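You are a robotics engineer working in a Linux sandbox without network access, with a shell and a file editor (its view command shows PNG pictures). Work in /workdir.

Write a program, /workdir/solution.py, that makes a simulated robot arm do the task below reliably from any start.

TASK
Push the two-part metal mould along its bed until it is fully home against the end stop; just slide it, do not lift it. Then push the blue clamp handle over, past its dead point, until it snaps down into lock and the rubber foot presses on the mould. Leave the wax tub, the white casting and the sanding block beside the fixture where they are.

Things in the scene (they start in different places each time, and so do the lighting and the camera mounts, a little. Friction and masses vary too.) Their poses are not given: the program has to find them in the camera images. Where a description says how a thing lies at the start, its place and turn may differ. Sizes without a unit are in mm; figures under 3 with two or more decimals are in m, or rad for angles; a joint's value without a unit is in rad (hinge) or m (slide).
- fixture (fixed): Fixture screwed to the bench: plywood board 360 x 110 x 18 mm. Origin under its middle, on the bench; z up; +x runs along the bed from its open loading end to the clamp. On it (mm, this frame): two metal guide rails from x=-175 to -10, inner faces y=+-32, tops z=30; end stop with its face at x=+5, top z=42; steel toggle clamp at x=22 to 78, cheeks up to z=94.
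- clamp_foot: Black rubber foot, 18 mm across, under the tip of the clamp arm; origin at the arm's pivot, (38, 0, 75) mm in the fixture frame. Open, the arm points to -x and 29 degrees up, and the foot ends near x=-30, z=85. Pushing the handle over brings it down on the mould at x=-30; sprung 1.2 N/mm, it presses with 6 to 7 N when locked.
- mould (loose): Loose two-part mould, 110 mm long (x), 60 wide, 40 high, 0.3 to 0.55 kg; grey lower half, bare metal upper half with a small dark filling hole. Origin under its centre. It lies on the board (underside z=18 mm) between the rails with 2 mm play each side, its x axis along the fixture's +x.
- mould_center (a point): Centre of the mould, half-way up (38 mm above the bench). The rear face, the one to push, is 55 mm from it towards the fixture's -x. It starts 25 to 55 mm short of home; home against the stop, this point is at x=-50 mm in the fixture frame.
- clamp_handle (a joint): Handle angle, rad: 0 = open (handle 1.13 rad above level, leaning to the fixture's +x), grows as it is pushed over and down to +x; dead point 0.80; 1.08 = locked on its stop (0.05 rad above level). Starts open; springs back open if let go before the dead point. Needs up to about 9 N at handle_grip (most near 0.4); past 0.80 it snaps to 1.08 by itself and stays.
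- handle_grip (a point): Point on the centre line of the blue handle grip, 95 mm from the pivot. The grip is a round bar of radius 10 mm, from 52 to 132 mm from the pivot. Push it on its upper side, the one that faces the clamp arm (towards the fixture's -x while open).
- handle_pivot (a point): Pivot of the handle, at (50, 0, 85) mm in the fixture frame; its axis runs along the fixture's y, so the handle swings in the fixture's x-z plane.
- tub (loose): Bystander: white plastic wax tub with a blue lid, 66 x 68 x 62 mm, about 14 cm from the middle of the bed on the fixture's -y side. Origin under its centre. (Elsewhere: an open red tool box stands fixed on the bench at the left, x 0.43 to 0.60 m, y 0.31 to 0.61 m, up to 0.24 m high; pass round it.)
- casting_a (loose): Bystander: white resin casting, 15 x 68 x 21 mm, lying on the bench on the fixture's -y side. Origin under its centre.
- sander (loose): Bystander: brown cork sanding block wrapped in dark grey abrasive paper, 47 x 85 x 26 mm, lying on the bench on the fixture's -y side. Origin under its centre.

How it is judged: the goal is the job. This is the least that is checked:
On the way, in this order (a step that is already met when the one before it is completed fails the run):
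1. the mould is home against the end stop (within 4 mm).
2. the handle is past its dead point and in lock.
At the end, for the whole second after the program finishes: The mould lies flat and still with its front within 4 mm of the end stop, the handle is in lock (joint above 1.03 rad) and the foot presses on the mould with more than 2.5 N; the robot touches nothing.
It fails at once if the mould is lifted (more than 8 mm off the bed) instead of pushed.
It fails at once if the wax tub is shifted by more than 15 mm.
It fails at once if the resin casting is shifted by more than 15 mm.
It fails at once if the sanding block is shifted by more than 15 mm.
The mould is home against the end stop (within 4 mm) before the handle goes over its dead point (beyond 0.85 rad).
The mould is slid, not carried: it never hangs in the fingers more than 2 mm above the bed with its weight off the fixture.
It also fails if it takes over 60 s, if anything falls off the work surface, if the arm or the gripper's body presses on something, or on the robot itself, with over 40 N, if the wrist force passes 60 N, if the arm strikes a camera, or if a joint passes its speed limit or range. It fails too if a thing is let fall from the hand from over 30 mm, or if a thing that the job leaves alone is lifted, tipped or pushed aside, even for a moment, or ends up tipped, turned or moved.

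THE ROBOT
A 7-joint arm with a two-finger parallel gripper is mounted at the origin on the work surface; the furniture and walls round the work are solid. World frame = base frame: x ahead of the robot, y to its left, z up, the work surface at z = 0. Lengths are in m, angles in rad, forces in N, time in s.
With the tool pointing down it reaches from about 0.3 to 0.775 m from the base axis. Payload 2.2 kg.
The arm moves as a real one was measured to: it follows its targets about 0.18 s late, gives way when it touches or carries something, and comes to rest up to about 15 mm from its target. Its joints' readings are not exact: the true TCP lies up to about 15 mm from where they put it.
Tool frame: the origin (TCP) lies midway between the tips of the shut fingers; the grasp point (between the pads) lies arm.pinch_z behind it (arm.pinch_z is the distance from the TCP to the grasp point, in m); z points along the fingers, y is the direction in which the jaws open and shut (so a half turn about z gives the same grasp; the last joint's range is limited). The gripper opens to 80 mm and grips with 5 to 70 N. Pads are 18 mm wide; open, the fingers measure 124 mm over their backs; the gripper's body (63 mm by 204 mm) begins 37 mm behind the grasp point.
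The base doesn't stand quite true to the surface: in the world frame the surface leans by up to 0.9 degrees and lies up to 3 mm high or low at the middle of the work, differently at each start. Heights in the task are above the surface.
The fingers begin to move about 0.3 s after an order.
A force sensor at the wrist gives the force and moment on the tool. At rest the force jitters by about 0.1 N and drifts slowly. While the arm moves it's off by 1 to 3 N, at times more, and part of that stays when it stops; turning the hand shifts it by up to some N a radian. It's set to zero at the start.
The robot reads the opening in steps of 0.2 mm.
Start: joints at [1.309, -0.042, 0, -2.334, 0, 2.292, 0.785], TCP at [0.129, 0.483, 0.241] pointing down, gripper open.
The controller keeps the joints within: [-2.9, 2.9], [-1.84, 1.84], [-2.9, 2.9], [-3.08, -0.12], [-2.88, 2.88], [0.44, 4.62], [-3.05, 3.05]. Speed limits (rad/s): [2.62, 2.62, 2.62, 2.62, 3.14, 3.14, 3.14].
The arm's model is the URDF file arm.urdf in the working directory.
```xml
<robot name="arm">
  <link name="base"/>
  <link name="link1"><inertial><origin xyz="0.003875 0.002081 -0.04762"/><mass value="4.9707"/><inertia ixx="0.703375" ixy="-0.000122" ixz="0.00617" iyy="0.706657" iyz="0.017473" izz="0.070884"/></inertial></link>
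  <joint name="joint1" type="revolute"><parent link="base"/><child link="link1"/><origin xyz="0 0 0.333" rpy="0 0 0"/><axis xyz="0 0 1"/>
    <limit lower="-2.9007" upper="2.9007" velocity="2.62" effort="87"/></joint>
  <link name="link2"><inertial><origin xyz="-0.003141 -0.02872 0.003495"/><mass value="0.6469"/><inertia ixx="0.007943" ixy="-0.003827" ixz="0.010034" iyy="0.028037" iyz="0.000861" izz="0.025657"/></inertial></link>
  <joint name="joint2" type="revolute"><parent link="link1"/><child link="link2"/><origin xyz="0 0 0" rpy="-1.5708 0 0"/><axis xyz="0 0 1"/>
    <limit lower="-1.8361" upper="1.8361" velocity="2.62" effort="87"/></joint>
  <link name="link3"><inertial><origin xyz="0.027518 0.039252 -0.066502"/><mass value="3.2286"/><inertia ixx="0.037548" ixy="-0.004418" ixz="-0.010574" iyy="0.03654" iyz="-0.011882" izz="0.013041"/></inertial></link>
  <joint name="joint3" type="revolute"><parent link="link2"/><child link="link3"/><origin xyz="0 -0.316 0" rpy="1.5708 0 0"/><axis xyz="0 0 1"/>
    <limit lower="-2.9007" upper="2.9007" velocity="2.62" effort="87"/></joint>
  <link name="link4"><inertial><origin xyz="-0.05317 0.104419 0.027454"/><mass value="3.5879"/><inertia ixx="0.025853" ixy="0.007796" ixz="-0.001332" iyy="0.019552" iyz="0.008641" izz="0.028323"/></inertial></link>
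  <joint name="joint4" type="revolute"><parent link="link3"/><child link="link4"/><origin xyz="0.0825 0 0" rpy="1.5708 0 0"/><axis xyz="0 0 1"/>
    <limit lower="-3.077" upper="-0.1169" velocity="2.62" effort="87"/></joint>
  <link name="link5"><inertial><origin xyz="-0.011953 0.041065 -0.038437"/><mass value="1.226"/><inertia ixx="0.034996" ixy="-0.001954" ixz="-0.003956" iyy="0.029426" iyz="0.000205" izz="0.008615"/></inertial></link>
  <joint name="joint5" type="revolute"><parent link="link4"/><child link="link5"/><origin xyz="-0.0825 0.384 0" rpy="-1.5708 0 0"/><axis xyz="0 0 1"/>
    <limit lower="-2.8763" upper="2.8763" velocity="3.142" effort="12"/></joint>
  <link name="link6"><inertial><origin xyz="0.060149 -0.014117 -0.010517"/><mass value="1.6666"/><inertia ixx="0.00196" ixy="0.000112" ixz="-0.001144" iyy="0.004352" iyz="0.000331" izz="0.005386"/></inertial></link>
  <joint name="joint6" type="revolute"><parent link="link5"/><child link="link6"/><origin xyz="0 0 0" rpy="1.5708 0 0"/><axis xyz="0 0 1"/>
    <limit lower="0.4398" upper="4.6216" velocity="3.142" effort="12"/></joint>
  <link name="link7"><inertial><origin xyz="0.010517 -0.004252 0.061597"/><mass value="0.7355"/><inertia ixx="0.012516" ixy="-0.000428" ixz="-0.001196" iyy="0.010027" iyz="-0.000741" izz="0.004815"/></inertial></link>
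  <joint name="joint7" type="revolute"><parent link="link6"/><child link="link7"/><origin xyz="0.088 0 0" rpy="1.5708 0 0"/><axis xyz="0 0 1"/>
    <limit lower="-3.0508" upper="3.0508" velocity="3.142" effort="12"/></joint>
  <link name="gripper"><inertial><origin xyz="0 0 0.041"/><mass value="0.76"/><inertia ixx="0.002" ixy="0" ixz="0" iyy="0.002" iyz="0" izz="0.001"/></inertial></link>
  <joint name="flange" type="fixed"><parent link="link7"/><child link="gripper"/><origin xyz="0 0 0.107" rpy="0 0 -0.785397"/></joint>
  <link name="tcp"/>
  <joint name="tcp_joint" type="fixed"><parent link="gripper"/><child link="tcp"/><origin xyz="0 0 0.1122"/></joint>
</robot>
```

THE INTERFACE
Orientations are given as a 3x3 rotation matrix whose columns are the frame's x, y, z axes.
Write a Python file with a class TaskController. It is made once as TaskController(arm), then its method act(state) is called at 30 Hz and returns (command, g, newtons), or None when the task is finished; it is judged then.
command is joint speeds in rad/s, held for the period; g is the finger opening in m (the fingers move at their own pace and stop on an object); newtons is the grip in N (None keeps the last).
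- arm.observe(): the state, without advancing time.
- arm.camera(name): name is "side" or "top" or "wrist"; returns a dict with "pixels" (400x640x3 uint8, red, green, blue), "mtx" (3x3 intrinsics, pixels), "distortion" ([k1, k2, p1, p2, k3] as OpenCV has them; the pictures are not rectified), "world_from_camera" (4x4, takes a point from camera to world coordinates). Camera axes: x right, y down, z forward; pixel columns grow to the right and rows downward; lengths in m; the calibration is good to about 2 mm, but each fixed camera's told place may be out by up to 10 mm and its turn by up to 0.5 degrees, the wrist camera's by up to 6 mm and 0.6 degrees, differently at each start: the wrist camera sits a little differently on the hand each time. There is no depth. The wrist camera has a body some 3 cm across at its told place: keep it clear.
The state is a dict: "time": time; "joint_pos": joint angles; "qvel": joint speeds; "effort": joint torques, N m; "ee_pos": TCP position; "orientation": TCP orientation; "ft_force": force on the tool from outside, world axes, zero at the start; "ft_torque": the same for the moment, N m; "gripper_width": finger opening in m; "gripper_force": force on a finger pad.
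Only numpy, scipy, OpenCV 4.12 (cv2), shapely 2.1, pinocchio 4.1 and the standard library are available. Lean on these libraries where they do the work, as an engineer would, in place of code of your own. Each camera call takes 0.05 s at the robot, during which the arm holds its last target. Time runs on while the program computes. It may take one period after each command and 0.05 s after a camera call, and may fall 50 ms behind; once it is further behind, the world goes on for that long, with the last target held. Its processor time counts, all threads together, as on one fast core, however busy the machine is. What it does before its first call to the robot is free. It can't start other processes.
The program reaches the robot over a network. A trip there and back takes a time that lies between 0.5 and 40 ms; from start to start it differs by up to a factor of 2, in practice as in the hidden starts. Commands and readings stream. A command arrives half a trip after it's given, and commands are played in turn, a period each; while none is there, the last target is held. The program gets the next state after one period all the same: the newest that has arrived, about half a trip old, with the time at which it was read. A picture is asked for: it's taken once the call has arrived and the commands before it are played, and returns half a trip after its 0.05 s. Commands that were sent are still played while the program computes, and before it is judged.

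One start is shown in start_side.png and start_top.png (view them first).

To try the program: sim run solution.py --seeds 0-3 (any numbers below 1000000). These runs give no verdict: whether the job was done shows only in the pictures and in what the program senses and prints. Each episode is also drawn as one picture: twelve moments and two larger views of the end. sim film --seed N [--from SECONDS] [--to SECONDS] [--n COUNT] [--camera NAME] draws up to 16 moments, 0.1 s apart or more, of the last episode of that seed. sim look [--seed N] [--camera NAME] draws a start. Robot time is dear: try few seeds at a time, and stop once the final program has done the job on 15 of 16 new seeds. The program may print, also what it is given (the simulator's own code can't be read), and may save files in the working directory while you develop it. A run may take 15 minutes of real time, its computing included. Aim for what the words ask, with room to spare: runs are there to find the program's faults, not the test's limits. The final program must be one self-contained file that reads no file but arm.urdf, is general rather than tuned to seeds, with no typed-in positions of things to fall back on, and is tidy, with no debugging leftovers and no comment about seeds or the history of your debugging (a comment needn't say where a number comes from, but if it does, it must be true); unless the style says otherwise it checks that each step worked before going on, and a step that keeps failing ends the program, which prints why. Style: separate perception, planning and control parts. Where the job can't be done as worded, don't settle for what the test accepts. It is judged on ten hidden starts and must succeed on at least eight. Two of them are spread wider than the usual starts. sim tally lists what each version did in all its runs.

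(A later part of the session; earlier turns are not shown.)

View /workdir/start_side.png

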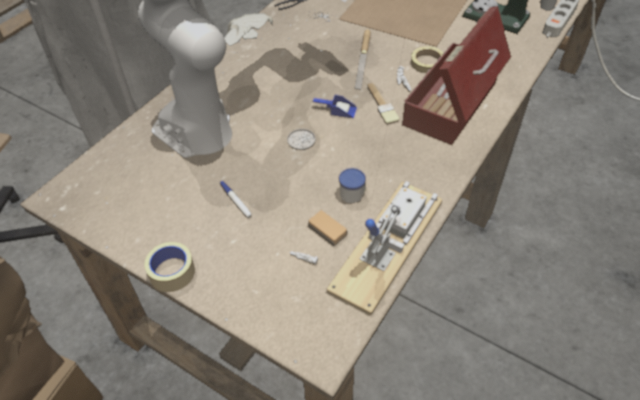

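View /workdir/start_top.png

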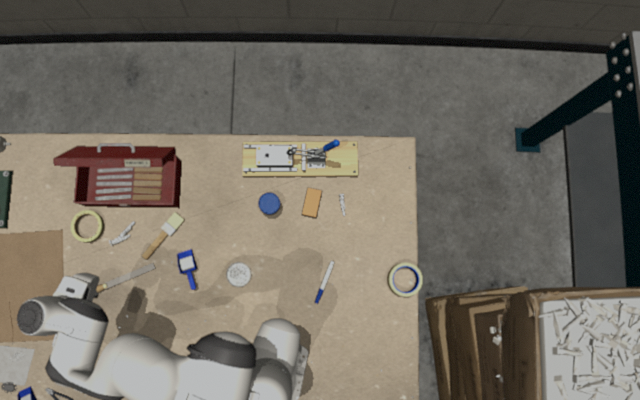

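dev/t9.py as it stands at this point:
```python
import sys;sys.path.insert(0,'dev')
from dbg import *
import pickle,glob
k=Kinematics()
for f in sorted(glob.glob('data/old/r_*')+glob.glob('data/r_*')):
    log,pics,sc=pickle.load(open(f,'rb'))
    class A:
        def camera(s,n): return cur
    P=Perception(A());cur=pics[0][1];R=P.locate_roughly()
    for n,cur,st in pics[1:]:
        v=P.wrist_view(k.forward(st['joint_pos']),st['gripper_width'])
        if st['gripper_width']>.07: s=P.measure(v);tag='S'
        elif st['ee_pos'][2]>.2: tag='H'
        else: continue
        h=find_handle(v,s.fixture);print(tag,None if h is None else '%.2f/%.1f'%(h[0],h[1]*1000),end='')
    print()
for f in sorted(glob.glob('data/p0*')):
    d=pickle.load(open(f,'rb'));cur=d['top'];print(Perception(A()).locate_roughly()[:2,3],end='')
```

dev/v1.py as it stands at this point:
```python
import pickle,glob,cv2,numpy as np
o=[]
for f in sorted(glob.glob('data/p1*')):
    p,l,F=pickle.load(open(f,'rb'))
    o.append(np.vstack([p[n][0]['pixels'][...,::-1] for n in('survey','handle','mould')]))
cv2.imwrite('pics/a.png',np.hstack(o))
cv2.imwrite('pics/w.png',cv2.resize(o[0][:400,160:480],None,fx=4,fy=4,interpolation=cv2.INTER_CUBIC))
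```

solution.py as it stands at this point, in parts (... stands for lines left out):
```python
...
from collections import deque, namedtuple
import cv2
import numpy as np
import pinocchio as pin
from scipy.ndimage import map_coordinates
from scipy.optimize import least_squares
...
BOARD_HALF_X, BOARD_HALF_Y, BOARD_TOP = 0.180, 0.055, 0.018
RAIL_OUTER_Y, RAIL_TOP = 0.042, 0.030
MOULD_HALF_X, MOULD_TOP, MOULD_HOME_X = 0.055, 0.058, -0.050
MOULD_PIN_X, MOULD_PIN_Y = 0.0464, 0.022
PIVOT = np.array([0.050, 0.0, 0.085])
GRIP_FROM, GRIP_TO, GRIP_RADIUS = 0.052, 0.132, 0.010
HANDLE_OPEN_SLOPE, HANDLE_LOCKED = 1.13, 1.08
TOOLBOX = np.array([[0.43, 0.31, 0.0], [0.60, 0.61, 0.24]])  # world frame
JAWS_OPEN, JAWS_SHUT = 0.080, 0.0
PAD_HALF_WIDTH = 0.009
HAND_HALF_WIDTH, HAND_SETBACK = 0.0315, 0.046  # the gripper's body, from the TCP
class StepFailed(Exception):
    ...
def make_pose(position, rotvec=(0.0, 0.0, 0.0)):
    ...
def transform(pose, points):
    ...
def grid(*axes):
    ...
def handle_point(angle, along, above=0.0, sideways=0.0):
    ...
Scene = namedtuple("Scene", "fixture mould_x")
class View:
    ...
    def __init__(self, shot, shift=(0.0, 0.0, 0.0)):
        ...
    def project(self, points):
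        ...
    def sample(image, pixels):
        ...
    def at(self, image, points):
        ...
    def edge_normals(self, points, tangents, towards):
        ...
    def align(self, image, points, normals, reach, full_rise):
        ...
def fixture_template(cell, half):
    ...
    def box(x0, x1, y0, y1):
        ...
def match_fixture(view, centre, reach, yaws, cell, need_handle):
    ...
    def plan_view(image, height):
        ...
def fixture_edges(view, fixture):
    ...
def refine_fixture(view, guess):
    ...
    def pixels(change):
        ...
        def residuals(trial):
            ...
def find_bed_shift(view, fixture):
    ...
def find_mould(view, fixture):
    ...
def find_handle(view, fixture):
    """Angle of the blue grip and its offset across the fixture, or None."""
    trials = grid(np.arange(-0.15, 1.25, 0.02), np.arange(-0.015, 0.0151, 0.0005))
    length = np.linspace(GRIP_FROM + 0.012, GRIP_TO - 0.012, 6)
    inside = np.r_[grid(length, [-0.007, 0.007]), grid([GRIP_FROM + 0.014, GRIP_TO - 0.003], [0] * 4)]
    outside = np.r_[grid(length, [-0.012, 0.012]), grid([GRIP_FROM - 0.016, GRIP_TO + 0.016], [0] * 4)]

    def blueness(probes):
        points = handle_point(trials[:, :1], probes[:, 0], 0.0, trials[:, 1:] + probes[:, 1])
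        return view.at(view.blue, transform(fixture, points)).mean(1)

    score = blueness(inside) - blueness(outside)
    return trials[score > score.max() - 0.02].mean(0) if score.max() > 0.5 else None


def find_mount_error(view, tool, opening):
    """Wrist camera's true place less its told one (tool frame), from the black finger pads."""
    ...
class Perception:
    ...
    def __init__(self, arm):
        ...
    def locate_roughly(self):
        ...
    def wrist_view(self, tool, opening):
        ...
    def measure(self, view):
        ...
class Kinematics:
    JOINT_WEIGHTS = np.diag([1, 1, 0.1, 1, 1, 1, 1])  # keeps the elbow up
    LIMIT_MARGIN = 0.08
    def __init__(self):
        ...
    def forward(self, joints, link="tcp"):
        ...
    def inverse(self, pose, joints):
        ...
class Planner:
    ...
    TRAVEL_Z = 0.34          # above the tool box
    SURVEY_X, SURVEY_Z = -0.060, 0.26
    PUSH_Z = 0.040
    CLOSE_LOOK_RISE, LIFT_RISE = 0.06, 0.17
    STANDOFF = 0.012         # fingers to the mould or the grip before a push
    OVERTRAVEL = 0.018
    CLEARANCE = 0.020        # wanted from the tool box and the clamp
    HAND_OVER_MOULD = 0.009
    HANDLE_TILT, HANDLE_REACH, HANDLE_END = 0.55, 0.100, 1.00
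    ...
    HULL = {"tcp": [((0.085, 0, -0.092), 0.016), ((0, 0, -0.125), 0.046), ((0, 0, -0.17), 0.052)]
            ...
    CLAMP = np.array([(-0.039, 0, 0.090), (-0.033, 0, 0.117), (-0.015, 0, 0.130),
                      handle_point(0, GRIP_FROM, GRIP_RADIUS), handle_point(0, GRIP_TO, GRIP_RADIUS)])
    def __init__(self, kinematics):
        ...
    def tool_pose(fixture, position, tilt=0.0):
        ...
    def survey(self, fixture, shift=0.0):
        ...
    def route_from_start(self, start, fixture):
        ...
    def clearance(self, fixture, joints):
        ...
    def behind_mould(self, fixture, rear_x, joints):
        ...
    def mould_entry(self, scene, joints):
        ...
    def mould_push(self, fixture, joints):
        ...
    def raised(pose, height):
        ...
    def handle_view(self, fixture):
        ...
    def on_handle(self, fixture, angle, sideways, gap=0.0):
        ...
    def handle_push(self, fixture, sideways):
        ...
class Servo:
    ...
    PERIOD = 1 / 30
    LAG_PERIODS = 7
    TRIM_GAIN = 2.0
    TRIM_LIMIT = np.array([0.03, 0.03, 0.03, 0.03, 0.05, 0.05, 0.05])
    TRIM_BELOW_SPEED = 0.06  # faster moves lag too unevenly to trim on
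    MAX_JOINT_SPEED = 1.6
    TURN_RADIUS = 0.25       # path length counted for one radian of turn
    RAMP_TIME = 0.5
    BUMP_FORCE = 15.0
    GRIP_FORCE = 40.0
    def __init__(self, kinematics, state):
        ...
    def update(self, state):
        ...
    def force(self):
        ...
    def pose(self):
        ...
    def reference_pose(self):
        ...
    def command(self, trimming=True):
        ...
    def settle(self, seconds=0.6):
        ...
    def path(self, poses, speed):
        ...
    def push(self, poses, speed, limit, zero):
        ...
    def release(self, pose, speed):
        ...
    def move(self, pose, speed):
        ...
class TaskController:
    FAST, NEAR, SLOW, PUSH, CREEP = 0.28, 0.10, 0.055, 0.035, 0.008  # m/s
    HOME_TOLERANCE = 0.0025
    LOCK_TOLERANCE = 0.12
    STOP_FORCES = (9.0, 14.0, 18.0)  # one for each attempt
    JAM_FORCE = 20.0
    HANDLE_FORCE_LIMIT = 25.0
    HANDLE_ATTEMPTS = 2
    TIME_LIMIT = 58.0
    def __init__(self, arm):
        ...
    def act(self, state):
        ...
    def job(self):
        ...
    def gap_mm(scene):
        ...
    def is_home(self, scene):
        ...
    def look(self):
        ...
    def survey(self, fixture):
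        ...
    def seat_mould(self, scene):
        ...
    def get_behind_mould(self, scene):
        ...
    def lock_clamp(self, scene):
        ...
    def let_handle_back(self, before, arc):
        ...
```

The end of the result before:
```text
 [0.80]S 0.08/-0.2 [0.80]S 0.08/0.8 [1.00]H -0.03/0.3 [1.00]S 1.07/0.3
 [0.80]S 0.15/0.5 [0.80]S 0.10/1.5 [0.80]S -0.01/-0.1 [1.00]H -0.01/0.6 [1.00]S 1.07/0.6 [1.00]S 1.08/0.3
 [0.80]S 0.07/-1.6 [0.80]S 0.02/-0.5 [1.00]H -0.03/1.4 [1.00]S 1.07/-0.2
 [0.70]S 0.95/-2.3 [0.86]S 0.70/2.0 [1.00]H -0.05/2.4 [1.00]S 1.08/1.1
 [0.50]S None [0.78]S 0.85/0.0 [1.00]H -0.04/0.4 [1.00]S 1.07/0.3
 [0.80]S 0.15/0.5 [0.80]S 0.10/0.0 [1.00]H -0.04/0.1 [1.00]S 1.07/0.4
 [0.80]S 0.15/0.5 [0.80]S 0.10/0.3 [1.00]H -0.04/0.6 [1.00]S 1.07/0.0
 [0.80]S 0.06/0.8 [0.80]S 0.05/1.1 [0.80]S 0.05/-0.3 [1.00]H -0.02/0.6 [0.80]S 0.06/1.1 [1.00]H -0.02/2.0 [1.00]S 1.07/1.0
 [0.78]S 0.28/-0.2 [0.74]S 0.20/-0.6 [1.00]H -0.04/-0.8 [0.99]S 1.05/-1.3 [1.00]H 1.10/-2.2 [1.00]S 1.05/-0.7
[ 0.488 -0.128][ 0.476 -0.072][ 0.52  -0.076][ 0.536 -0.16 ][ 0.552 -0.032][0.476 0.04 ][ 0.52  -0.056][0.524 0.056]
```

```bash
cd /workdir; python - <<'E'
s=open('solution.py').read()
i=s.index("    inside = np.r_[grid(length");j=s.index("    def blueness")
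s=s[:i]+'''    inside = np.r_[grid(length, [-0.007, 0.007]), grid([GRIP_TO - 0.003], [-0.002, 0, 0.002])]
    beside = grid(length, [-0.012, 0.012])
    beyond_tip = grid([GRIP_TO + 0.016], [-0.002, 0, 0.002])

'''+s[j:]
s=s.replace("blueness(inside) - blueness(outside)","blueness(inside) - blueness(beside) - blueness(beyond_tip)").replace("score.max() > 0.5 else None","score.max() > 0.7 else None")
s=s.replace('"""Angle of the blue grip and its offset across the fixture, or None."""','"""Angle of the blue grip and its offset across the fixture; None unless its tip is in view."""')
open('solution.py','w').write(s)
open('dev/dbg.py','w').write(s.replace("    return trials[score > score.max()","    print(' [%.2f]'%score.max(),end='')\n    return trials[score > score.max()"))
E
python dev/t9.py
```

```text
 [0.00]S None [0.00]S None [1.00]H -0.03/0.3 [1.00]S 1.07/0.3
 [0.00]S None [0.00]S None [0.09]S None [1.00]H -0.04/0.6 [1.00]S 1.07/0.6 [1.00]S 1.07/0.3
 [0.00]S None [0.00]S None [1.00]H -0.03/1.4 [1.00]S 1.07/-0.2
 [0.59]S None [0.77]S 0.70/2.0 [1.00]H -0.05/2.3 [1.00]S 1.08/1.0
 [0.47]S None [0.67]S None [1.00]H -0.04/0.4 [1.00]S 1.07/0.3
 [0.00]S None [0.00]S None [1.00]H -0.06/0.1 [1.00]S 1.07/0.4
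 [0.00]S None [0.00]S None [1.00]H -0.04/0.6 [1.00]S 1.07/0.0
 [0.00]S None [0.00]S None [0.00]S None [1.00]H -0.02/0.6 [0.00]S None [1.00]H 0.01/2.0 [1.00]S 1.07/1.0
 [-0.02]S None [-0.04]S None [1.00]H -0.04/-0.8 [0.99]S 1.05/-1.4 [1.00]H 1.10/-2.1 [0.99]S 1.04/-0.8
[ 0.488 -0.128][ 0.476 -0.072][ 0.52  -0.076][ 0.536 -0.16 ][ 0.552 -0.032][0.476 0.04 ][ 0.52  -0.056][0.524 0.056]
```

```bash
cd /workdir; sed -i 's/score.max() > 0.7 else None/score.max() > 0.85 else None/' solution.py; sim run solution.py --seeds 200-215 | grep -v "printed\|drawn" | paste - - - | sed 's/(forces[^)]*)//; s/, [0-9.]* s of it while the program computed//'; python - <<'E'
import cv2,glob,numpy as np
ims=[cv2.imread(sorted(glob.glob(f'pics/film_*_{s}.png'))[-1]) for s in range(200,216)]
cv2.imwrite('pics/a.png',np.vstack([np.hstack([i[675:,170:410] for i in ims[r:r+8]]) for r in (0,8)]))
E
sim tally | tail -2; cat solution.py
```

View /workdir/pics/a.png

```text
seed 200: ran (34.64 s)	  peaks : {'wrist_N': 9.85, 'joint_speed': 0.33}	    Done: the clamp is locked and the mould is home (gap 0.2 mm).
seed 201: ran (33.36 s)	  peaks : {'wrist_N': 9.94, 'joint_speed': 0.46}	    Done: the clamp is locked and the mould is home (gap -0.8 mm).
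seed 202: ran (33.69 s)	  peaks : {'wrist_N': 10.43, 'joint_speed': 0.51}	    Done: the clamp is locked and the mould is home (gap -0.3 mm).
seed 203: ran (33.37 s)	  peaks : {'wrist_N': 10.23, 'joint_speed': 0.36}	    Done: the clamp is locked and the mould is home (gap -0.3 mm).
seed 204: ran (33.58 s)	  peaks : {'wrist_N': 9.8, 'joint_speed': 0.37}	    Done: the clamp is locked and the mould is home (gap -0.8 mm).
seed 205: ran (33.52 s)	  peaks : {'wrist_N': 9.84, 'joint_speed': 0.37}	    Done: the clamp is locked and the mould is home (gap -0.5 mm).
seed 206: ran (33.1 s)	  peaks : {'wrist_N': 9.76, 'joint_speed': 0.44}	    Done: the clamp is locked and the mould is home (gap -1.0 mm).
seed 207: ran (33.12 s)	  peaks : {'wrist_N': 10.19, 'joint_speed': 0.45}	    Done: the clamp is locked and the mould is home (gap -0.8 mm).
seed 208: ran (33.35 s)	  peaks : {'wrist_N': 9.75, 'joint_speed': 0.39}	    Done: the clamp is locked and the mould is home (gap -0.5 mm).
seed 209: ran (33.08 s)	  peaks : {'wrist_N': 10.07, 'joint_speed': 0.51}	    Done: the clamp is locked and the mould is home (gap -1.0 mm).
seed 210: ran (34.03 s)	  peaks : {'wrist_N': 10.34, 'joint_speed': 0.49}	    Done: the clamp is locked and the mould is home (gap -0.8 mm).
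seed 211: ran (33.56 s)	  peaks : {'wrist_N': 10.22, 'joint_speed': 0.45}	    Done: the clamp is locked and the mould is home (gap -0.5 mm).
seed 212: ran (33.62 s)	  peaks : {'wrist_N': 10.01, 'joint_speed': 0.49}	    Done: the clamp is locked and the mould is home (gap -1.0 mm).
seed 213: ran (33.34 s)	  peaks : {'wrist_N': 10.3, 'joint_speed': 0.41}	    Done: the clamp is locked and the mould is home (gap -1.0 mm).
seed 214: ran (33.36 s)	  peaks : {'wrist_N': 10.12, 'joint_speed': 0.5}	    Done: the clamp is locked and the mould is home (gap -0.8 mm).
seed 215: ran (33.5 s)	  peaks : {'wrist_N': 10.58, 'joint_speed': 0.48}	    Done: the clamp is locked and the mould is home (gap -0.5 mm).
16 run		
version 10, dev/logged.py: 1 runs, on seeds 111; peak wrist force 10 N, highest fall 0 mm, largest shift of a thing to be left alone 0 mm
version 11, solution.py as it stands: 16 runs, on seeds 200-215; peak wrist force 11 N, highest fall 0 mm, largest shift of a thing to be left alone 0 mm
"""Slide the mould home along its bed, then push the toggle clamp into lock.

Perception finds the fixture in a fixed camera and measures it, the mould and the
handle with the wrist camera.  Planning turns these into tool poses.  Control
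follows the poses under a force guard.  TaskController runs and checks the steps.
Units are m, rad, N and s.  Poses are 4x4 matrices.
"""
from collections import deque, namedtuple

import cv2
import numpy as np
import pinocchio as pin
from scipy.ndimage import map_coordinates
from scipy.optimize import least_squares

cv2.setNumThreads(1)

# Fixture frame: x along the bed towards the clamp, z up from the bench.
BOARD_HALF_X, BOARD_HALF_Y, BOARD_TOP = 0.180, 0.055, 0.018
RAIL_OUTER_Y, RAIL_TOP = 0.042, 0.030
MOULD_HALF_X, MOULD_TOP, MOULD_HOME_X = 0.055, 0.058, -0.050
MOULD_PIN_X, MOULD_PIN_Y = 0.0464, 0.022
PIVOT = np.array([0.050, 0.0, 0.085])
GRIP_FROM, GRIP_TO, GRIP_RADIUS = 0.052, 0.132, 0.010
HANDLE_OPEN_SLOPE, HANDLE_LOCKED = 1.13, 1.08
TOOLBOX = np.array([[0.43, 0.31, 0.0], [0.60, 0.61, 0.24]])  # world frame

JAWS_OPEN, JAWS_SHUT = 0.080, 0.0
PAD_HALF_WIDTH = 0.009
HAND_HALF_WIDTH, HAND_SETBACK = 0.0315, 0.046  # the gripper's body, from the TCP


class StepFailed(Exception):
    """A step did not work; the message says why."""


def make_pose(position, rotvec=(0.0, 0.0, 0.0)):
    return pin.SE3(pin.exp3(np.array(rotvec, float)), np.array(position, float)).homogeneous


def transform(pose, points):
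    return np.asarray(points) @ pose[:3, :3].T + pose[:3, 3]


def grid(*axes):
    """All combinations of the axes' values, one to a row."""
    return np.stack(np.meshgrid(*axes, indexing="ij"), -1).reshape(-1, len(axes))


def handle_point(angle, along, above=0.0, sideways=0.0):
    """Fixture-frame point fixed to the handle, measured from its pivot."""
    slope = HANDLE_OPEN_SLOPE - angle
    x = along * np.cos(slope) - above * np.sin(slope)
    z = along * np.sin(slope) + above * np.cos(slope)
    return PIVOT + np.stack(np.broadcast_arrays(x, sideways, z), -1)


# ---------------------------------------------------------------- perception

Scene = namedtuple("Scene", "fixture mould_x")


class View:
    """One calibrated picture, with colour measures that shadows hardly change."""

    def __init__(self, shot, shift=(0.0, 0.0, 0.0)):
        self.matrix, self.distortion = shot["mtx"], shot["distortion"]
        self.pose = make_pose(shift) @ shot["world_from_camera"]
        red, green, blue = cv2.split(shot["pixels"].astype(np.float32))
        grey = (red + green + blue) / 3 + 5
        self.log_grey = np.log(grey)
        self.yellow = ((red + green) / 2 - blue) / grey
        self.blue = np.clip(((blue - red) / grey - 0.1) / 0.2, 0, 1)

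    def project(self, points):
        local = transform(np.linalg.inv(self.pose), points)
        rays = local[..., :2] / np.maximum(local[..., 2:], 1e-3)
        r2 = np.minimum((rays ** 2).sum(-1, keepdims=True), 2.0)
        k1, k2, _, _, k3 = self.distortion
        rays = rays * (1 + r2 * (k1 + r2 * (k2 + r2 * k3)))
        return rays * np.diag(self.matrix)[:2] + self.matrix[:2, 2]

    @staticmethod
    def sample(image, pixels):
        return map_coordinates(image, [pixels[..., 1], pixels[..., 0]], order=1, mode="nearest")

    def at(self, image, points):
        return self.sample(image, self.project(points))

    def edge_normals(self, points, tangents, towards):
        """Unit normals, in the picture, of edges through `points`, on the side of `towards`."""
        base = self.project(points)
        normals = (self.project(points + 0.001 * tangents) - base)[:, ::-1] * (1, -1)
        side = ((self.project(points + 0.001 * towards) - base) * normals).sum(1, keepdims=True)
        return np.sign(side) * normals / np.linalg.norm(normals, axis=1, keepdims=True)

    def align(self, image, points, normals, reach, full_rise):
        """World shift that lays `points` on edges rising along `normals`, or None."""
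        smooth = cv2.GaussianBlur(image, (0, 0), 1.0)
        shift = np.zeros(3)
        for span, count in ((reach, 17), (reach / 8, 7)):
            trials = shift + grid(*[np.linspace(-span, span, count)] * 3)
            seen = self.project(points + trials[:, None])
            rise = self.sample(smooth, seen + 1.5 * normals) - self.sample(smooth, seen - 1.5 * normals)
            score = np.clip(rise / full_rise, -1, 1).mean(1)
            shift = trials[score.argmax()]
        return shift if score.max() > 0.3 and np.abs(shift).max() < reach else None


def fixture_template(cell, half):
    """Plan of the fixture (wood +1, bench 0, metal -1) and the mask it is valid in."""
    x, y = np.meshgrid(*[np.arange(-half, half + 1) * cell * 1000] * 2)

    def box(x0, x1, y0, y1):
        return (x >= x0) & (x <= x1) & (y >= y0) & (y <= y1)

    plan = box(-180, 180, -55, 55).astype(np.float32)
    for metal in [(-175, -10, 32, 42), (-175, -10, -42, -32), (-105, -50, -32, 32),
                  (5, 17, -42, 42), (22, 78, -30, 30)]:
        plan[box(*metal)] = -1
    mould_or_not = box(-165, -105, -32, 32) | box(-50, 5, -32, 32)
    return plan, (box(-200, 200, -72, 72) & ~mould_or_not).astype(np.float32)


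def match_fixture(view, centre, reach, yaws, cell, need_handle):
    """Best level pose of the fixture within `reach` (x, y) of `centre`, or None."""
    half = int(0.21 / cell)
    xs, ys = (c + cell * np.arange(-half - int(r / cell), half + int(r / cell) + 1)
              for c, r in zip(centre, reach))

    def plan_view(image, height):
        return view.at(image, np.stack(np.broadcast_arrays(*np.meshgrid(xs, ys), height), -1))

    yellow = np.clip(plan_view(view.yellow, RAIL_TOP), 0, 0.5)
    grip = handle_point(0.0, (GRIP_FROM + GRIP_TO) / 2)
    near_blue = cv2.dilate(plan_view(view.blue, grip[2]), np.ones((7, 7), np.uint8)) > 0.5
    plan, mask = fixture_template(cell, half)
    best_score, best = 0.5, None
    for yaw in yaws:
        turn = cv2.getRotationMatrix2D((half, half), -np.degrees(yaw), 1)
        score = cv2.matchTemplate(
            yellow, cv2.warpAffine(plan, turn, plan.shape), cv2.TM_CCOEFF_NORMED,
            mask=cv2.warpAffine(mask, turn, mask.shape, flags=cv2.INTER_NEAREST))
        score[~(np.abs(score) <= 1)] = 0
        if need_handle:
            col, row = (half + round(grip[0] * d / cell) for d in (np.cos(yaw), np.sin(yaw)))
            score *= near_blue[row:row + score.shape[0], col:col + score.shape[1]]
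        _, peak, _, (col, row) = cv2.minMaxLoc(score)
        if peak > best_score:
            best_score, best = peak, make_pose((xs[col + half], ys[row + half], 0), (0, 0, yaw))
    return best


def fixture_edges(view, fixture):
    """Points on the wood's outline (fixture frame) and their picture normals into the wood."""
    camera = transform(np.linalg.inv(fixture), view.pose[:3, 3])
    points, inward = [], []
    for side in (-1, 1):
        # A side face of the board that the camera can see carries the outline down to the bench.
        height = 0.0 if side * camera[1] > BOARD_HALF_Y else BOARD_TOP
        for x in np.linspace(-0.170, 0.170, 30):
            points.append((x, side * BOARD_HALF_Y, height))
            inward.append((0, -side, 0))
        height = 0.0 if side * camera[0] > BOARD_HALF_X else BOARD_TOP
        for y in np.linspace(0.020, 0.049, 8):
            points += [(side * BOARD_HALF_X, y, height), (side * BOARD_HALF_X, -y, height)]
            inward += [(-side, 0, 0)] * 2
        height = BOARD_TOP if side * camera[1] > RAIL_OUTER_Y else RAIL_TOP
        for x in np.linspace(-0.155, -0.020, 20):
            points.append((x, side * RAIL_OUTER_Y, height))
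            inward.append((0, side, 0))
    inward = np.array(inward) @ fixture[:3, :3].T
    return np.array(points), view.edge_normals(
        transform(fixture, points), np.cross(inward, fixture[:3, 2]), inward)


def refine_fixture(view, guess):
    """Fit all six freedoms of the fixture to its colour edges; None if they do not fit."""
    points, normals = fixture_edges(view, guess)
    spread = np.array([0.03, 0.03, 0.02, 0.015, 0.015, 0.1])
    smooth = cv2.GaussianBlur(view.yellow, (0, 0), 0.7)
    bare_board = grid(np.linspace(0.09, 0.15, 8), [-0.04, -0.03, 0.03, 0.04], [BOARD_TOP])
    beside_board = grid(np.linspace(-0.17, 0.17, 30), [-0.070, -0.065], [0.0])
    wood, bench = (np.median(view.at(smooth, transform(guess, spots)))
                   for spots in (bare_board, beside_board))

    def pixels(change):
        return view.project(transform(guess @ make_pose(change[:3], change[3:]), points))

    change = np.zeros(6)
    for reach in (12, 8, 4, 3):
        steps = np.arange(-reach, reach + 0.01, 0.125)
        probes = pixels(change) + steps[:, None, None] * normals
        rise = view.sample(smooth, probes + normals) - view.sample(smooth, probes - normals)
        rise *= view.sample(smooth, probes + 2 * normals) > (wood + bench) / 2  # not the bench's own edge
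        found = probes[rise.argmax(0), np.arange(len(points))]
        clear = rise.max(0) > 0.03

        def residuals(trial):
            miss = ((pixels(trial) - found) * normals).sum(1)
            return np.r_[miss[clear] / 0.5, trial / spread]

        fit = least_squares(residuals, change, loss="soft_l1", x_scale=spread)
        change = fit.x
    fits = clear & (np.abs(((pixels(change) - found) * normals).sum(1)) < 1.0)
    x, y = points[:, 0], points[:, 1]
    sides = (x == -BOARD_HALF_X, x == BOARD_HALF_X, y == -BOARD_HALF_Y, y == BOARD_HALF_Y)
    if min(fits[side].mean() for side in sides) < 0.5:
        return None
    return guess @ make_pose(change[:3], change[3:])


def find_bed_shift(view, fixture):
    """How far the loading end lies from where `fixture` puts it, in a close picture, or None."""
    points, normals = fixture_edges(view, fixture)
    near = points[:, 0] < -0.12
    return view.align(view.yellow, transform(fixture, points[near]), normals[near], 0.014, 0.2)


def find_mould(view, fixture):
    """Place of the mould's centre along the bed, from its four brass pins, or None."""
    places = grid(np.arange(-0.135, -0.040, 0.00025), np.arange(-0.003, 0.0031, 0.001), [MOULD_TOP])
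    pins = places[:, None] + grid([-MOULD_PIN_X, MOULD_PIN_X], [-MOULD_PIN_Y, MOULD_PIN_Y], [0])
    turns = np.linspace(0, 2 * np.pi, 8, endpoint=False)
    ring = np.c_[np.cos(turns), np.sin(turns), np.zeros(8)]
    inside, outside = (view.at(view.yellow, transform(fixture, pins[:, :, None] + radius * ring))
                       for radius in (0.003, 0.0055))
    contrast = (inside - outside).mean(2)
    best = contrast.sum(1).argmax()
    return places[best, 0] if np.sort(contrast[best])[1] > 0.12 else None


def find_handle(view, fixture):
    """Angle of the blue grip and its offset across the fixture; None unless its tip is in view."""
    trials = grid(np.arange(-0.15, 1.25, 0.02), np.arange(-0.015, 0.0151, 0.0005))
    length = np.linspace(GRIP_FROM + 0.012, GRIP_TO - 0.012, 6)
    inside = np.r_[grid(length, [-0.007, 0.007]), grid([GRIP_TO - 0.003], [-0.002, 0, 0.002])]
    beside = grid(length, [-0.012, 0.012])
    beyond_tip = grid([GRIP_TO + 0.016], [-0.002, 0, 0.002])

    def blueness(probes):
        points = handle_point(trials[:, :1], probes[:, 0], 0.0, trials[:, 1:] + probes[:, 1])
        return view.at(view.blue, transform(fixture, points)).mean(1)

    score = blueness(inside) - blueness(beside) - blueness(beyond_tip)
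    return trials[score > score.max() - 0.02].mean(0) if score.max() > 0.85 else None


def find_mount_error(view, tool, opening):
    """Wrist camera's true place less its told one (tool frame), from the black finger pads."""
    corners = np.array([(8.6, 2.0, -0.6), (8.6, 9.9, -0.6), (8.9, 9.7, -15.8),
                        (-8.8, 8.9, -15.9), (-8.8, 2.0, -15.9)]) / 1000 + (0, opening / 2, 0)
    shares = np.linspace(0.15, 0.85, 5)
    outward = np.array([(1, 0, 0), (0, 1, 0), (0, 1, 0), (-1, 0, 0)])
    edges = np.array([[mirror * (a + share * (b - a)), mirror * (b - a), mirror * out]
                      for mirror in np.array([(1, 1, 1), (1, -1, 1)])
                      for a, b, out in zip(corners, corners[1:], outward) for share in shares])
    points, tangents, towards = np.swapaxes(edges @ tool[:3, :3].T, 0, 1)
    points = points + tool[:3, 3]
    shift = view.align(view.log_grey, points, view.edge_normals(points, tangents, towards), 0.009, 0.8)
    return None if shift is None else -shift @ tool[:3, :3]
< truncated lines 281-359 >
...NDOFF = 0.012         # fingers to the mould or the grip before a push
    OVERTRAVEL = 0.018
    CLEARANCE = 0.020        # wanted from the tool box and the clamp
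    HAND_OVER_MOULD = 0.009
    HANDLE_TILT, HANDLE_REACH, HANDLE_END = 0.55, 0.100, 1.00
    # Spheres (centre, radius) round the camera, the hand and the wrist.
    HULL = {"tcp": [((0.085, 0, -0.092), 0.016), ((0, 0, -0.125), 0.046), ((0, 0, -0.17), 0.052)]
            + [((0, y, -0.078), 0.036) for y in (-0.075, 0, 0.075)],
            "link5": [((0, 0.07, 0), 0.058)]}
    # Fixture-frame points on the open clamp: its foot, arm tip, spindle and grip.
    CLAMP = np.array([(-0.039, 0, 0.090), (-0.033, 0, 0.117), (-0.015, 0, 0.130),
                      handle_point(0, GRIP_FROM, GRIP_RADIUS), handle_point(0, GRIP_TO, GRIP_RADIUS)])

    def __init__(self, kinematics):
        self.kinematics = kinematics

    @staticmethod
    def tool_pose(fixture, position, tilt=0.0):
        """Fingers down at a fixture-frame position; `tilt` points them towards the clamp end."""
        return fixture @ make_pose(position, (0, np.pi - tilt, 0))

    def survey(self, fixture, shift=0.0):
        return self.tool_pose(fixture, (self.SURVEY_X + shift, 0, self.SURVEY_Z))

    def route_from_start(self, start, fixture):
        goal = self.survey(fixture)
        route = [start.copy(), goal.copy(), goal]
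        route[0][2, 3] = route[1][2, 3] = self.TRAVEL_Z
        return route

    def clearance(self, fixture, joints):
        """Least distance from the camera, hand and wrist to the tool box or the open clamp."""
        clamp, gaps = transform(fixture, self.CLAMP), []
        for link, spheres in self.HULL.items():
            frame = self.kinematics.forward(joints, link)
            for centre, radius in spheres:
                centre = transform(frame, centre)
                obstacles = np.vstack([clamp, np.clip(centre, *TOOLBOX)])
                gaps.append(np.linalg.norm(obstacles - centre, axis=1).min() - radius)
        return min(gaps)

    def behind_mould(self, fixture, rear_x, joints):
        """Fingers against a rear face at `rear_x`, leaning only as the tool box demands."""
        best_room, best = 0.0, None
        for lean in np.arange(-0.10, 0.71, 0.05):
            hand_height = HAND_SETBACK * np.cos(lean) - HAND_HALF_WIDTH * np.sin(lean)
            z = max(self.PUSH_Z, MOULD_TOP + self.HAND_OVER_MOULD - hand_height)
            x = rear_x - PAD_HALF_WIDTH / np.cos(lean) - max(0.0, np.tan(lean)) * (MOULD_TOP - z)
            pose = self.tool_pose(fixture, (x, 0, z), -lean)
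            joints = self.kinematics.inverse(pose, joints)
            room = self.clearance(fixture, joints)
            if room > self.CLEARANCE:
                return pose
            if room > best_room:
                best_room, best = room, pose
        if best is None:
            raise StepFailed("there is no room for the hand between the mould and the tool box")
        return best

    def mould_entry(self, scene, joints):
        return self.behind_mould(scene.fixture, scene.mould_x - MOULD_HALF_X - self.STANDOFF, joints)

    def mould_push(self, fixture, joints):
        """Poses with the mould nearly home, beyond home, and backed off from it."""
        home, short = MOULD_HOME_X - MOULD_HALF_X, 0.008
        near = self.behind_mould(fixture, home - short, joints)
        beyond = make_pose(fixture[:3, 0] * (short + self.OVERTRAVEL)) @ near
        return near, beyond, self.behind_mould(fixture, home - 0.020, joints)

    @staticmethod
    def raised(pose, height):
        return make_pose((0, 0, height)) @ pose

    def handle_view(self, fixture):
        return self.tool_pose(fixture, (0.040, 0, 0.245), self.HANDLE_TILT)

    def on_handle(self, fixture, angle, sideways, gap=0.0):
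        """Fingertips `gap` off the upper side of the grip when the handle is at `angle`."""
        corner = PAD_HALF_WIDTH * abs(np.sin(HANDLE_OPEN_SLOPE - angle - self.HANDLE_TILT))
        tip = handle_point(angle, self.HANDLE_REACH, GRIP_RADIUS + corner + gap, sideways)
        return self.tool_pose(fixture, tip, self.HANDLE_TILT)

    def handle_push(self, fixture, sideways):
        """The pose before the grip and the arc that takes it past the dead point."""
        arc = [self.on_handle(fixture, angle, sideways) for angle in np.linspace(0, self.HANDLE_END, 21)]
        return self.on_handle(fixture, 0.0, sideways, self.STANDOFF), arc


# ------------------------------------------------------------------- control

class Servo:
    """Follows tool paths.  Its motions are generators that yield one command a period."""

    PERIOD = 1 / 30
    LAG_PERIODS = 7
    TRIM_GAIN = 2.0
    TRIM_LIMIT = np.array([0.03, 0.03, 0.03, 0.03, 0.05, 0.05, 0.05])
    TRIM_BELOW_SPEED = 0.06  # faster moves lag too unevenly to trim on
    MAX_JOINT_SPEED = 1.6
    TURN_RADIUS = 0.25       # path length counted for one radian of turn
    RAMP_TIME = 0.5
    BUMP_FORCE = 15.0
    GRIP_FORCE = 40.0

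    def __init__(self, kinematics, state):
        self.kinematics, self.state = kinematics, state
        self.reference = np.array(state["joint_pos"])
        self.target = self.reference.copy()
        self.trim = np.zeros(7)
        self.history = deque([self.reference] * self.LAG_PERIODS, self.LAG_PERIODS)
        self.forces = deque([np.zeros(3)], 3)
        self.jaws = JAWS_OPEN

    def update(self, state):
        self.state = state
        self.forces.append(np.array(state["ft_force"]))

    @property
    def force(self):
        return np.mean(self.forces, axis=0)

    @property
    def pose(self):
        return self.kinematics.forward(np.array(self.state["joint_pos"]))

    @property
    def reference_pose(self):
        return self.kinematics.forward(self.reference)

    def command(self, trimming=True):
        """One period towards the reference; the trim integrates away sag and joint friction."""
        if trimming:
            error = self.history[0] - self.state["joint_pos"]
            self.trim = np.clip(self.trim + self.TRIM_GAIN * self.PERIOD * error,
                                -self.TRIM_LIMIT, self.TRIM_LIMIT)
        self.history.append(self.reference)
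        speed = (self.reference + self.trim - self.target) / self.PERIOD
        speed /= max(1.0, np.abs(speed).max() / self.MAX_JOINT_SPEED)
        self.target = self.target + speed * self.PERIOD
        return speed, self.jaws, self.GRIP_FORCE

    def settle(self, seconds=0.6):
        """Close in on the reference, then come to rest with the jaws where they were sent."""
        for _ in range(round(seconds / self.PERIOD)):
            yield self.command()
        for period in range(60):
            yield self.command(trimming=False)
            if (period >= 8 and np.abs(self.state["qvel"]).max() < 0.015
                    and abs(self.state["gripper_width"] - self.jaws) < 0.003):
                return

    def path(self, poses, speed):
        """Poses, a period apart, along straight pieces through `poses`, with smooth ramps."""
        poses = [self.reference_pose, *poses]
        pieces = [(b[:3, 3] - a[:3, 3], pin.log3(b[:3, :3] @ a[:3, :3].T)) for a, b in zip(poses, poses[1:])]
        ends = np.cumsum([0] + [max(np.linalg.norm(shift), self.TURN_RADIUS * np.linalg.norm(turn), 1e-6)
                                for shift, turn in pieces])
        cruise = np.ones(int(np.ceil(ends[-1] / speed / self.PERIOD)))
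        speeds = np.convolve(cruise, np.hanning(round(self.RAMP_TIME / self.PERIOD) + 2)[1:-1])
        for place in np.interp(np.cumsum(speeds) / speeds.sum() * ends[-1], ends, range(len(ends))):
            index = min(int(place), len(pieces) - 1)
            (shift, turn), start, share = pieces[index], poses[index], place - index
            pose = make_pose(start[:3, 3] + share * shift, share * turn)
            pose[:3, :3] = pose[:3, :3] @ start[:3, :3]
            yield pose

    def push(self, poses, speed, limit, zero):
        """Follow `poses`; return True at once if the force strays `limit` from `zero`."""
        for pose in self.path(poses, speed):
            if np.linalg.norm(self.force - zero) > limit:
                return True
            self.reference = self.kinematics.inverse(pose, self.reference)
            yield self.command(trimming=speed < self.TRIM_BELOW_SPEED)
        return False

    def release(self, pose, speed):
        """Move out of a contact."""
        yield from self.push([pose], speed, np.inf, self.force)

    def move(self, pose, speed):
        """Move through free space; on an unexpected contact go back and fail."""
        start = self.reference_pose
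        if (yield from self.push([pose], speed, self.BUMP_FORCE, self.force)):
            place = self.pose[:3, 3]
            yield from self.release(start, speed)
            raise StepFailed(f"the hand met something at {place.round(3)}")


# ---------------------------------------------------------------------- task

class TaskController:
    FAST, NEAR, SLOW, PUSH, CREEP = 0.28, 0.10, 0.055, 0.035, 0.008  # m/s
    HOME_TOLERANCE = 0.0025
    LOCK_TOLERANCE = 0.12
    STOP_FORCES = (9.0, 14.0, 18.0)  # one for each attempt
    JAM_FORCE = 20.0
    HANDLE_FORCE_LIMIT = 25.0
    HANDLE_ATTEMPTS = 2
    TIME_LIMIT = 58.0

    def __init__(self, arm):
        self.kinematics = Kinematics()
        self.perception = Perception(arm)
        self.planner = Planner(self.kinematics)
        self.servo = None
        self.steps = self.job()

    def act(self, state):
        if self.servo is None:
            self.servo = Servo(self.kinematics, state)
        self.servo.update(state)
        try:
            if state["time"] > self.TIME_LIMIT:
                raise StepFailed("out of time")
            return next(self.steps, None)
        except StepFailed as reason:
            print(f"Stopped: {reason}.")
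            return None

    def job(self):
        fixture = self.perception.locate_roughly()
        for pose in self.planner.route_from_start(self.servo.pose, fixture):
            yield from self.servo.move(pose, self.FAST)
        scene, _ = yield from self.survey(fixture)
        scene = yield from self.seat_mould(scene)
        scene = yield from self.lock_clamp(scene)
        if not self.is_home(scene):
            raise StepFailed(f"the locked mould is {self.gap_mm(scene):.1f} mm from the stop")
        print(f"Done: the clamp is locked and the mould is home (gap {self.gap_mm(scene):.1f} mm).")

    @staticmethod
    def gap_mm(scene):
        return 1000 * (MOULD_HOME_X - scene.mould_x)

    def is_home(self, scene):
        return MOULD_HOME_X - scene.mould_x < self.HOME_TOLERANCE

    def look(self):
        yield from self.servo.settle()
        return self.perception.wrist_view(self.servo.pose, self.servo.state["gripper_width"])

    def survey(self, fixture):
        """Measure the scene from above; return it with the picture it came from."""
        self.servo.jaws = JAWS_OPEN
        for shift in (0.0, -0.03, 0.02):
            yield from self.servo.move(self.planner.survey(fixture, shift), self.FAST)
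            view = yield from self.look()
            scene = self.perception.measure(view)
            if scene is not None:
                return scene, view
        raise StepFailed("the wrist camera cannot make out the fixture and the mould")

    def seat_mould(self, scene):
        """Push until the stop is felt and the mould is seen to be home."""
        servo, planner = self.servo, self.planner
        for stop_force in self.STOP_FORCES:
            fixture, entry = yield from self.get_behind_mould(scene)
            near, beyond, backed = planner.mould_push(fixture, servo.reference)
            zero, free_trim = servo.force, servo.trim
            if (yield from servo.push([near], self.PUSH, self.JAM_FORCE, zero)):
                backed = entry
            else:
                yield from servo.push([beyond], self.CREEP, stop_force, zero)
            servo.trim = free_trim
            yield from servo.release(backed, self.NEAR)
            yield from servo.settle(0.3)
            yield from servo.move(planner.raised(backed, planner.LIFT_RISE), self.FAST)
            scene, _ = yield from self.survey(scene.fixture)
            if self.is_home(scene):
                return scene
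        raise StepFailed(f"the mould stays {self.gap_mm(scene):.1f} mm short of the stop")

    def get_behind_mould(self, scene):
        """Go down behind the mould.  The arm's error changes on the way, so look again close up."""
        servo, planner = self.servo, self.planner
        servo.jaws = JAWS_SHUT
        entry = planner.mould_entry(scene, servo.reference)
        for rise in (planner.LIFT_RISE, planner.CLOSE_LOOK_RISE):
            yield from servo.move(planner.raised(entry, rise), self.FAST)
        shift = find_bed_shift((yield from self.look()), scene.fixture)
        if shift is not None:
            scene = scene._replace(fixture=make_pose(shift) @ scene.fixture)
            entry = planner.mould_entry(scene, servo.reference)
        yield from servo.move(entry, self.SLOW)
        yield from servo.settle(0.3)
        return scene.fixture, entry

    def lock_clamp(self, scene):
        """Push the handle along its arc until it is seen to lie in lock."""
        servo = self.servo
        for _ in range(self.HANDLE_ATTEMPTS):
            fixture = scene.fixture
            servo.jaws = JAWS_SHUT
            yield from servo.move(self.planner.handle_view(fixture), self.FAST)
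            handle = find_handle((yield from self.look()), fixture)
            before, arc = self.planner.handle_push(fixture, 0.0 if handle is None else handle[1])
            yield from servo.move(before, self.NEAR)
            yield from servo.settle(0.3)
            if (yield from servo.push(arc, self.PUSH, self.HANDLE_FORCE_LIMIT, servo.force)):
                yield from self.let_handle_back(before, arc)
            else:
                yield from servo.settle(0.3)
                yield from servo.release(self.planner.raised(arc[-1], 0.04), self.NEAR)
            yield from servo.move(self.planner.handle_view(fixture), self.FAST)
            scene, view = yield from self.survey(fixture)
            handle = find_handle(view, scene.fixture)
            if handle is not None and abs(handle[0] - HANDLE_LOCKED) < self.LOCK_TOLERANCE:
                return scene
            if not self.is_home(scene):
                scene = yield from self.seat_mould(scene)
        raise StepFailed("the handle does not go into lock")

    def let_handle_back(self, before, arc):
        """Retrace the arc, so that a handle short of its dead point opens gently."""
        here = self.servo.reference_pose[:3, 3]
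        reached = int(np.argmin([np.linalg.norm(pose[:3, 3] - here) for pose in arc]))
        yield from self.servo.push([*arc[:reached][::-1], before], self.SLOW, np.inf, self.servo.force)
```

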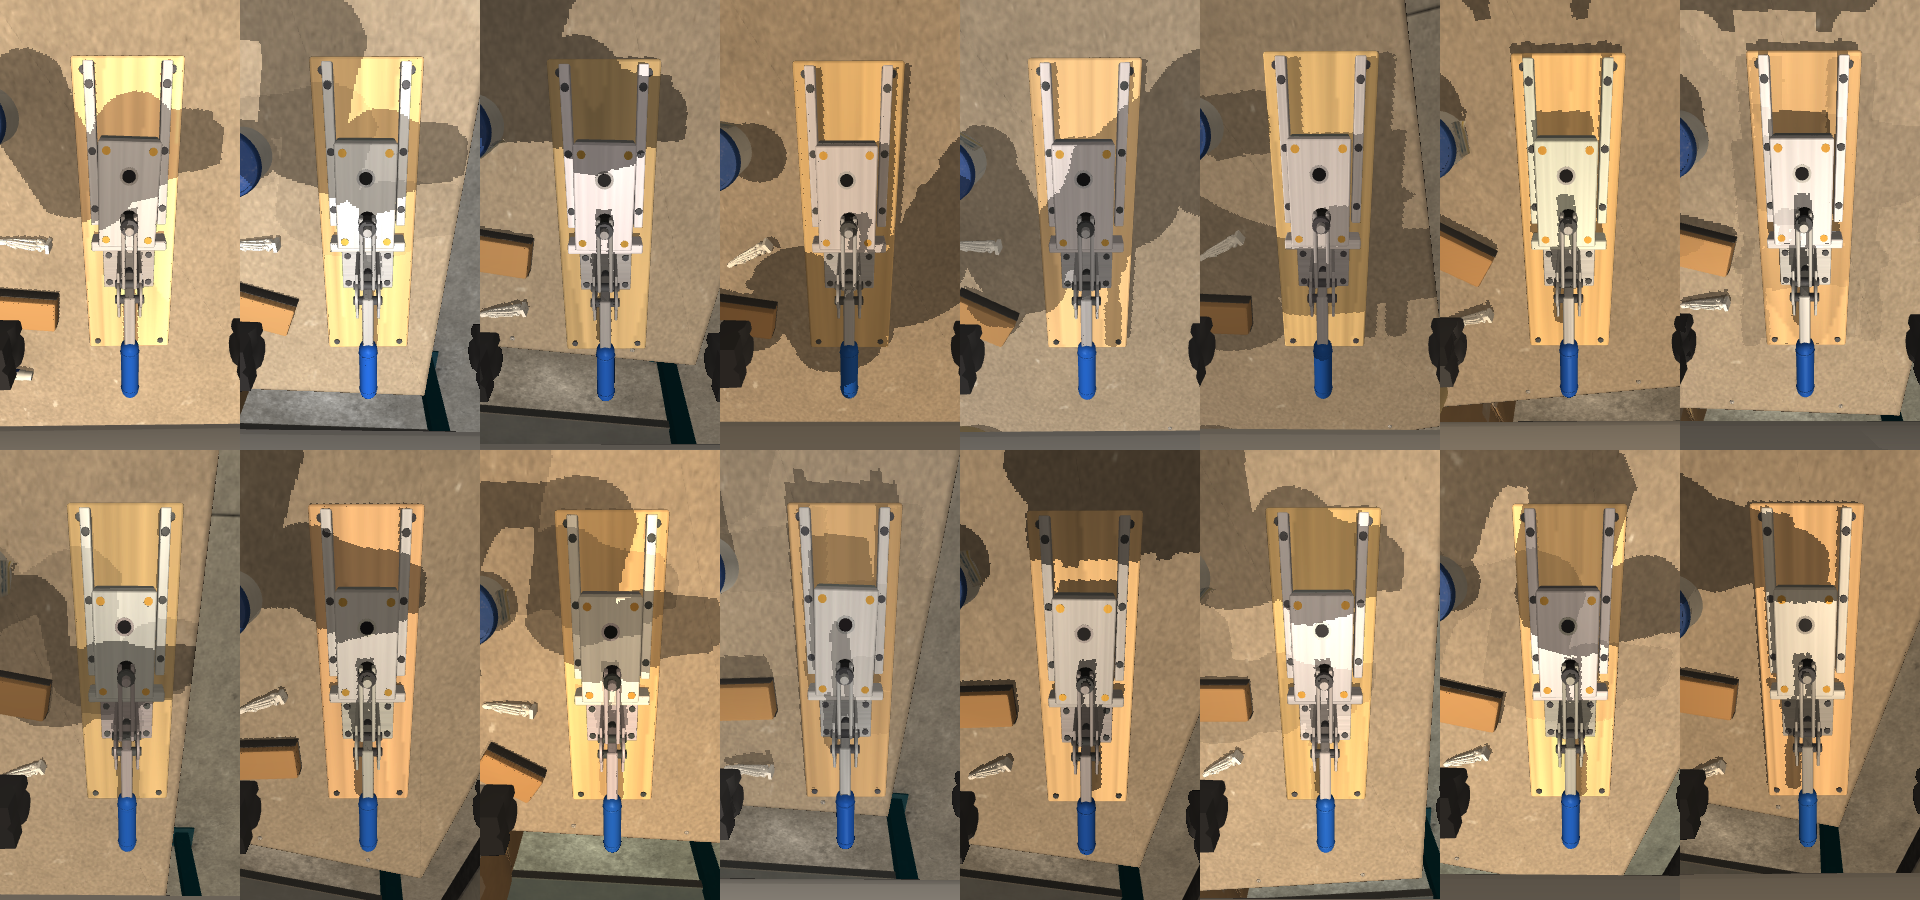

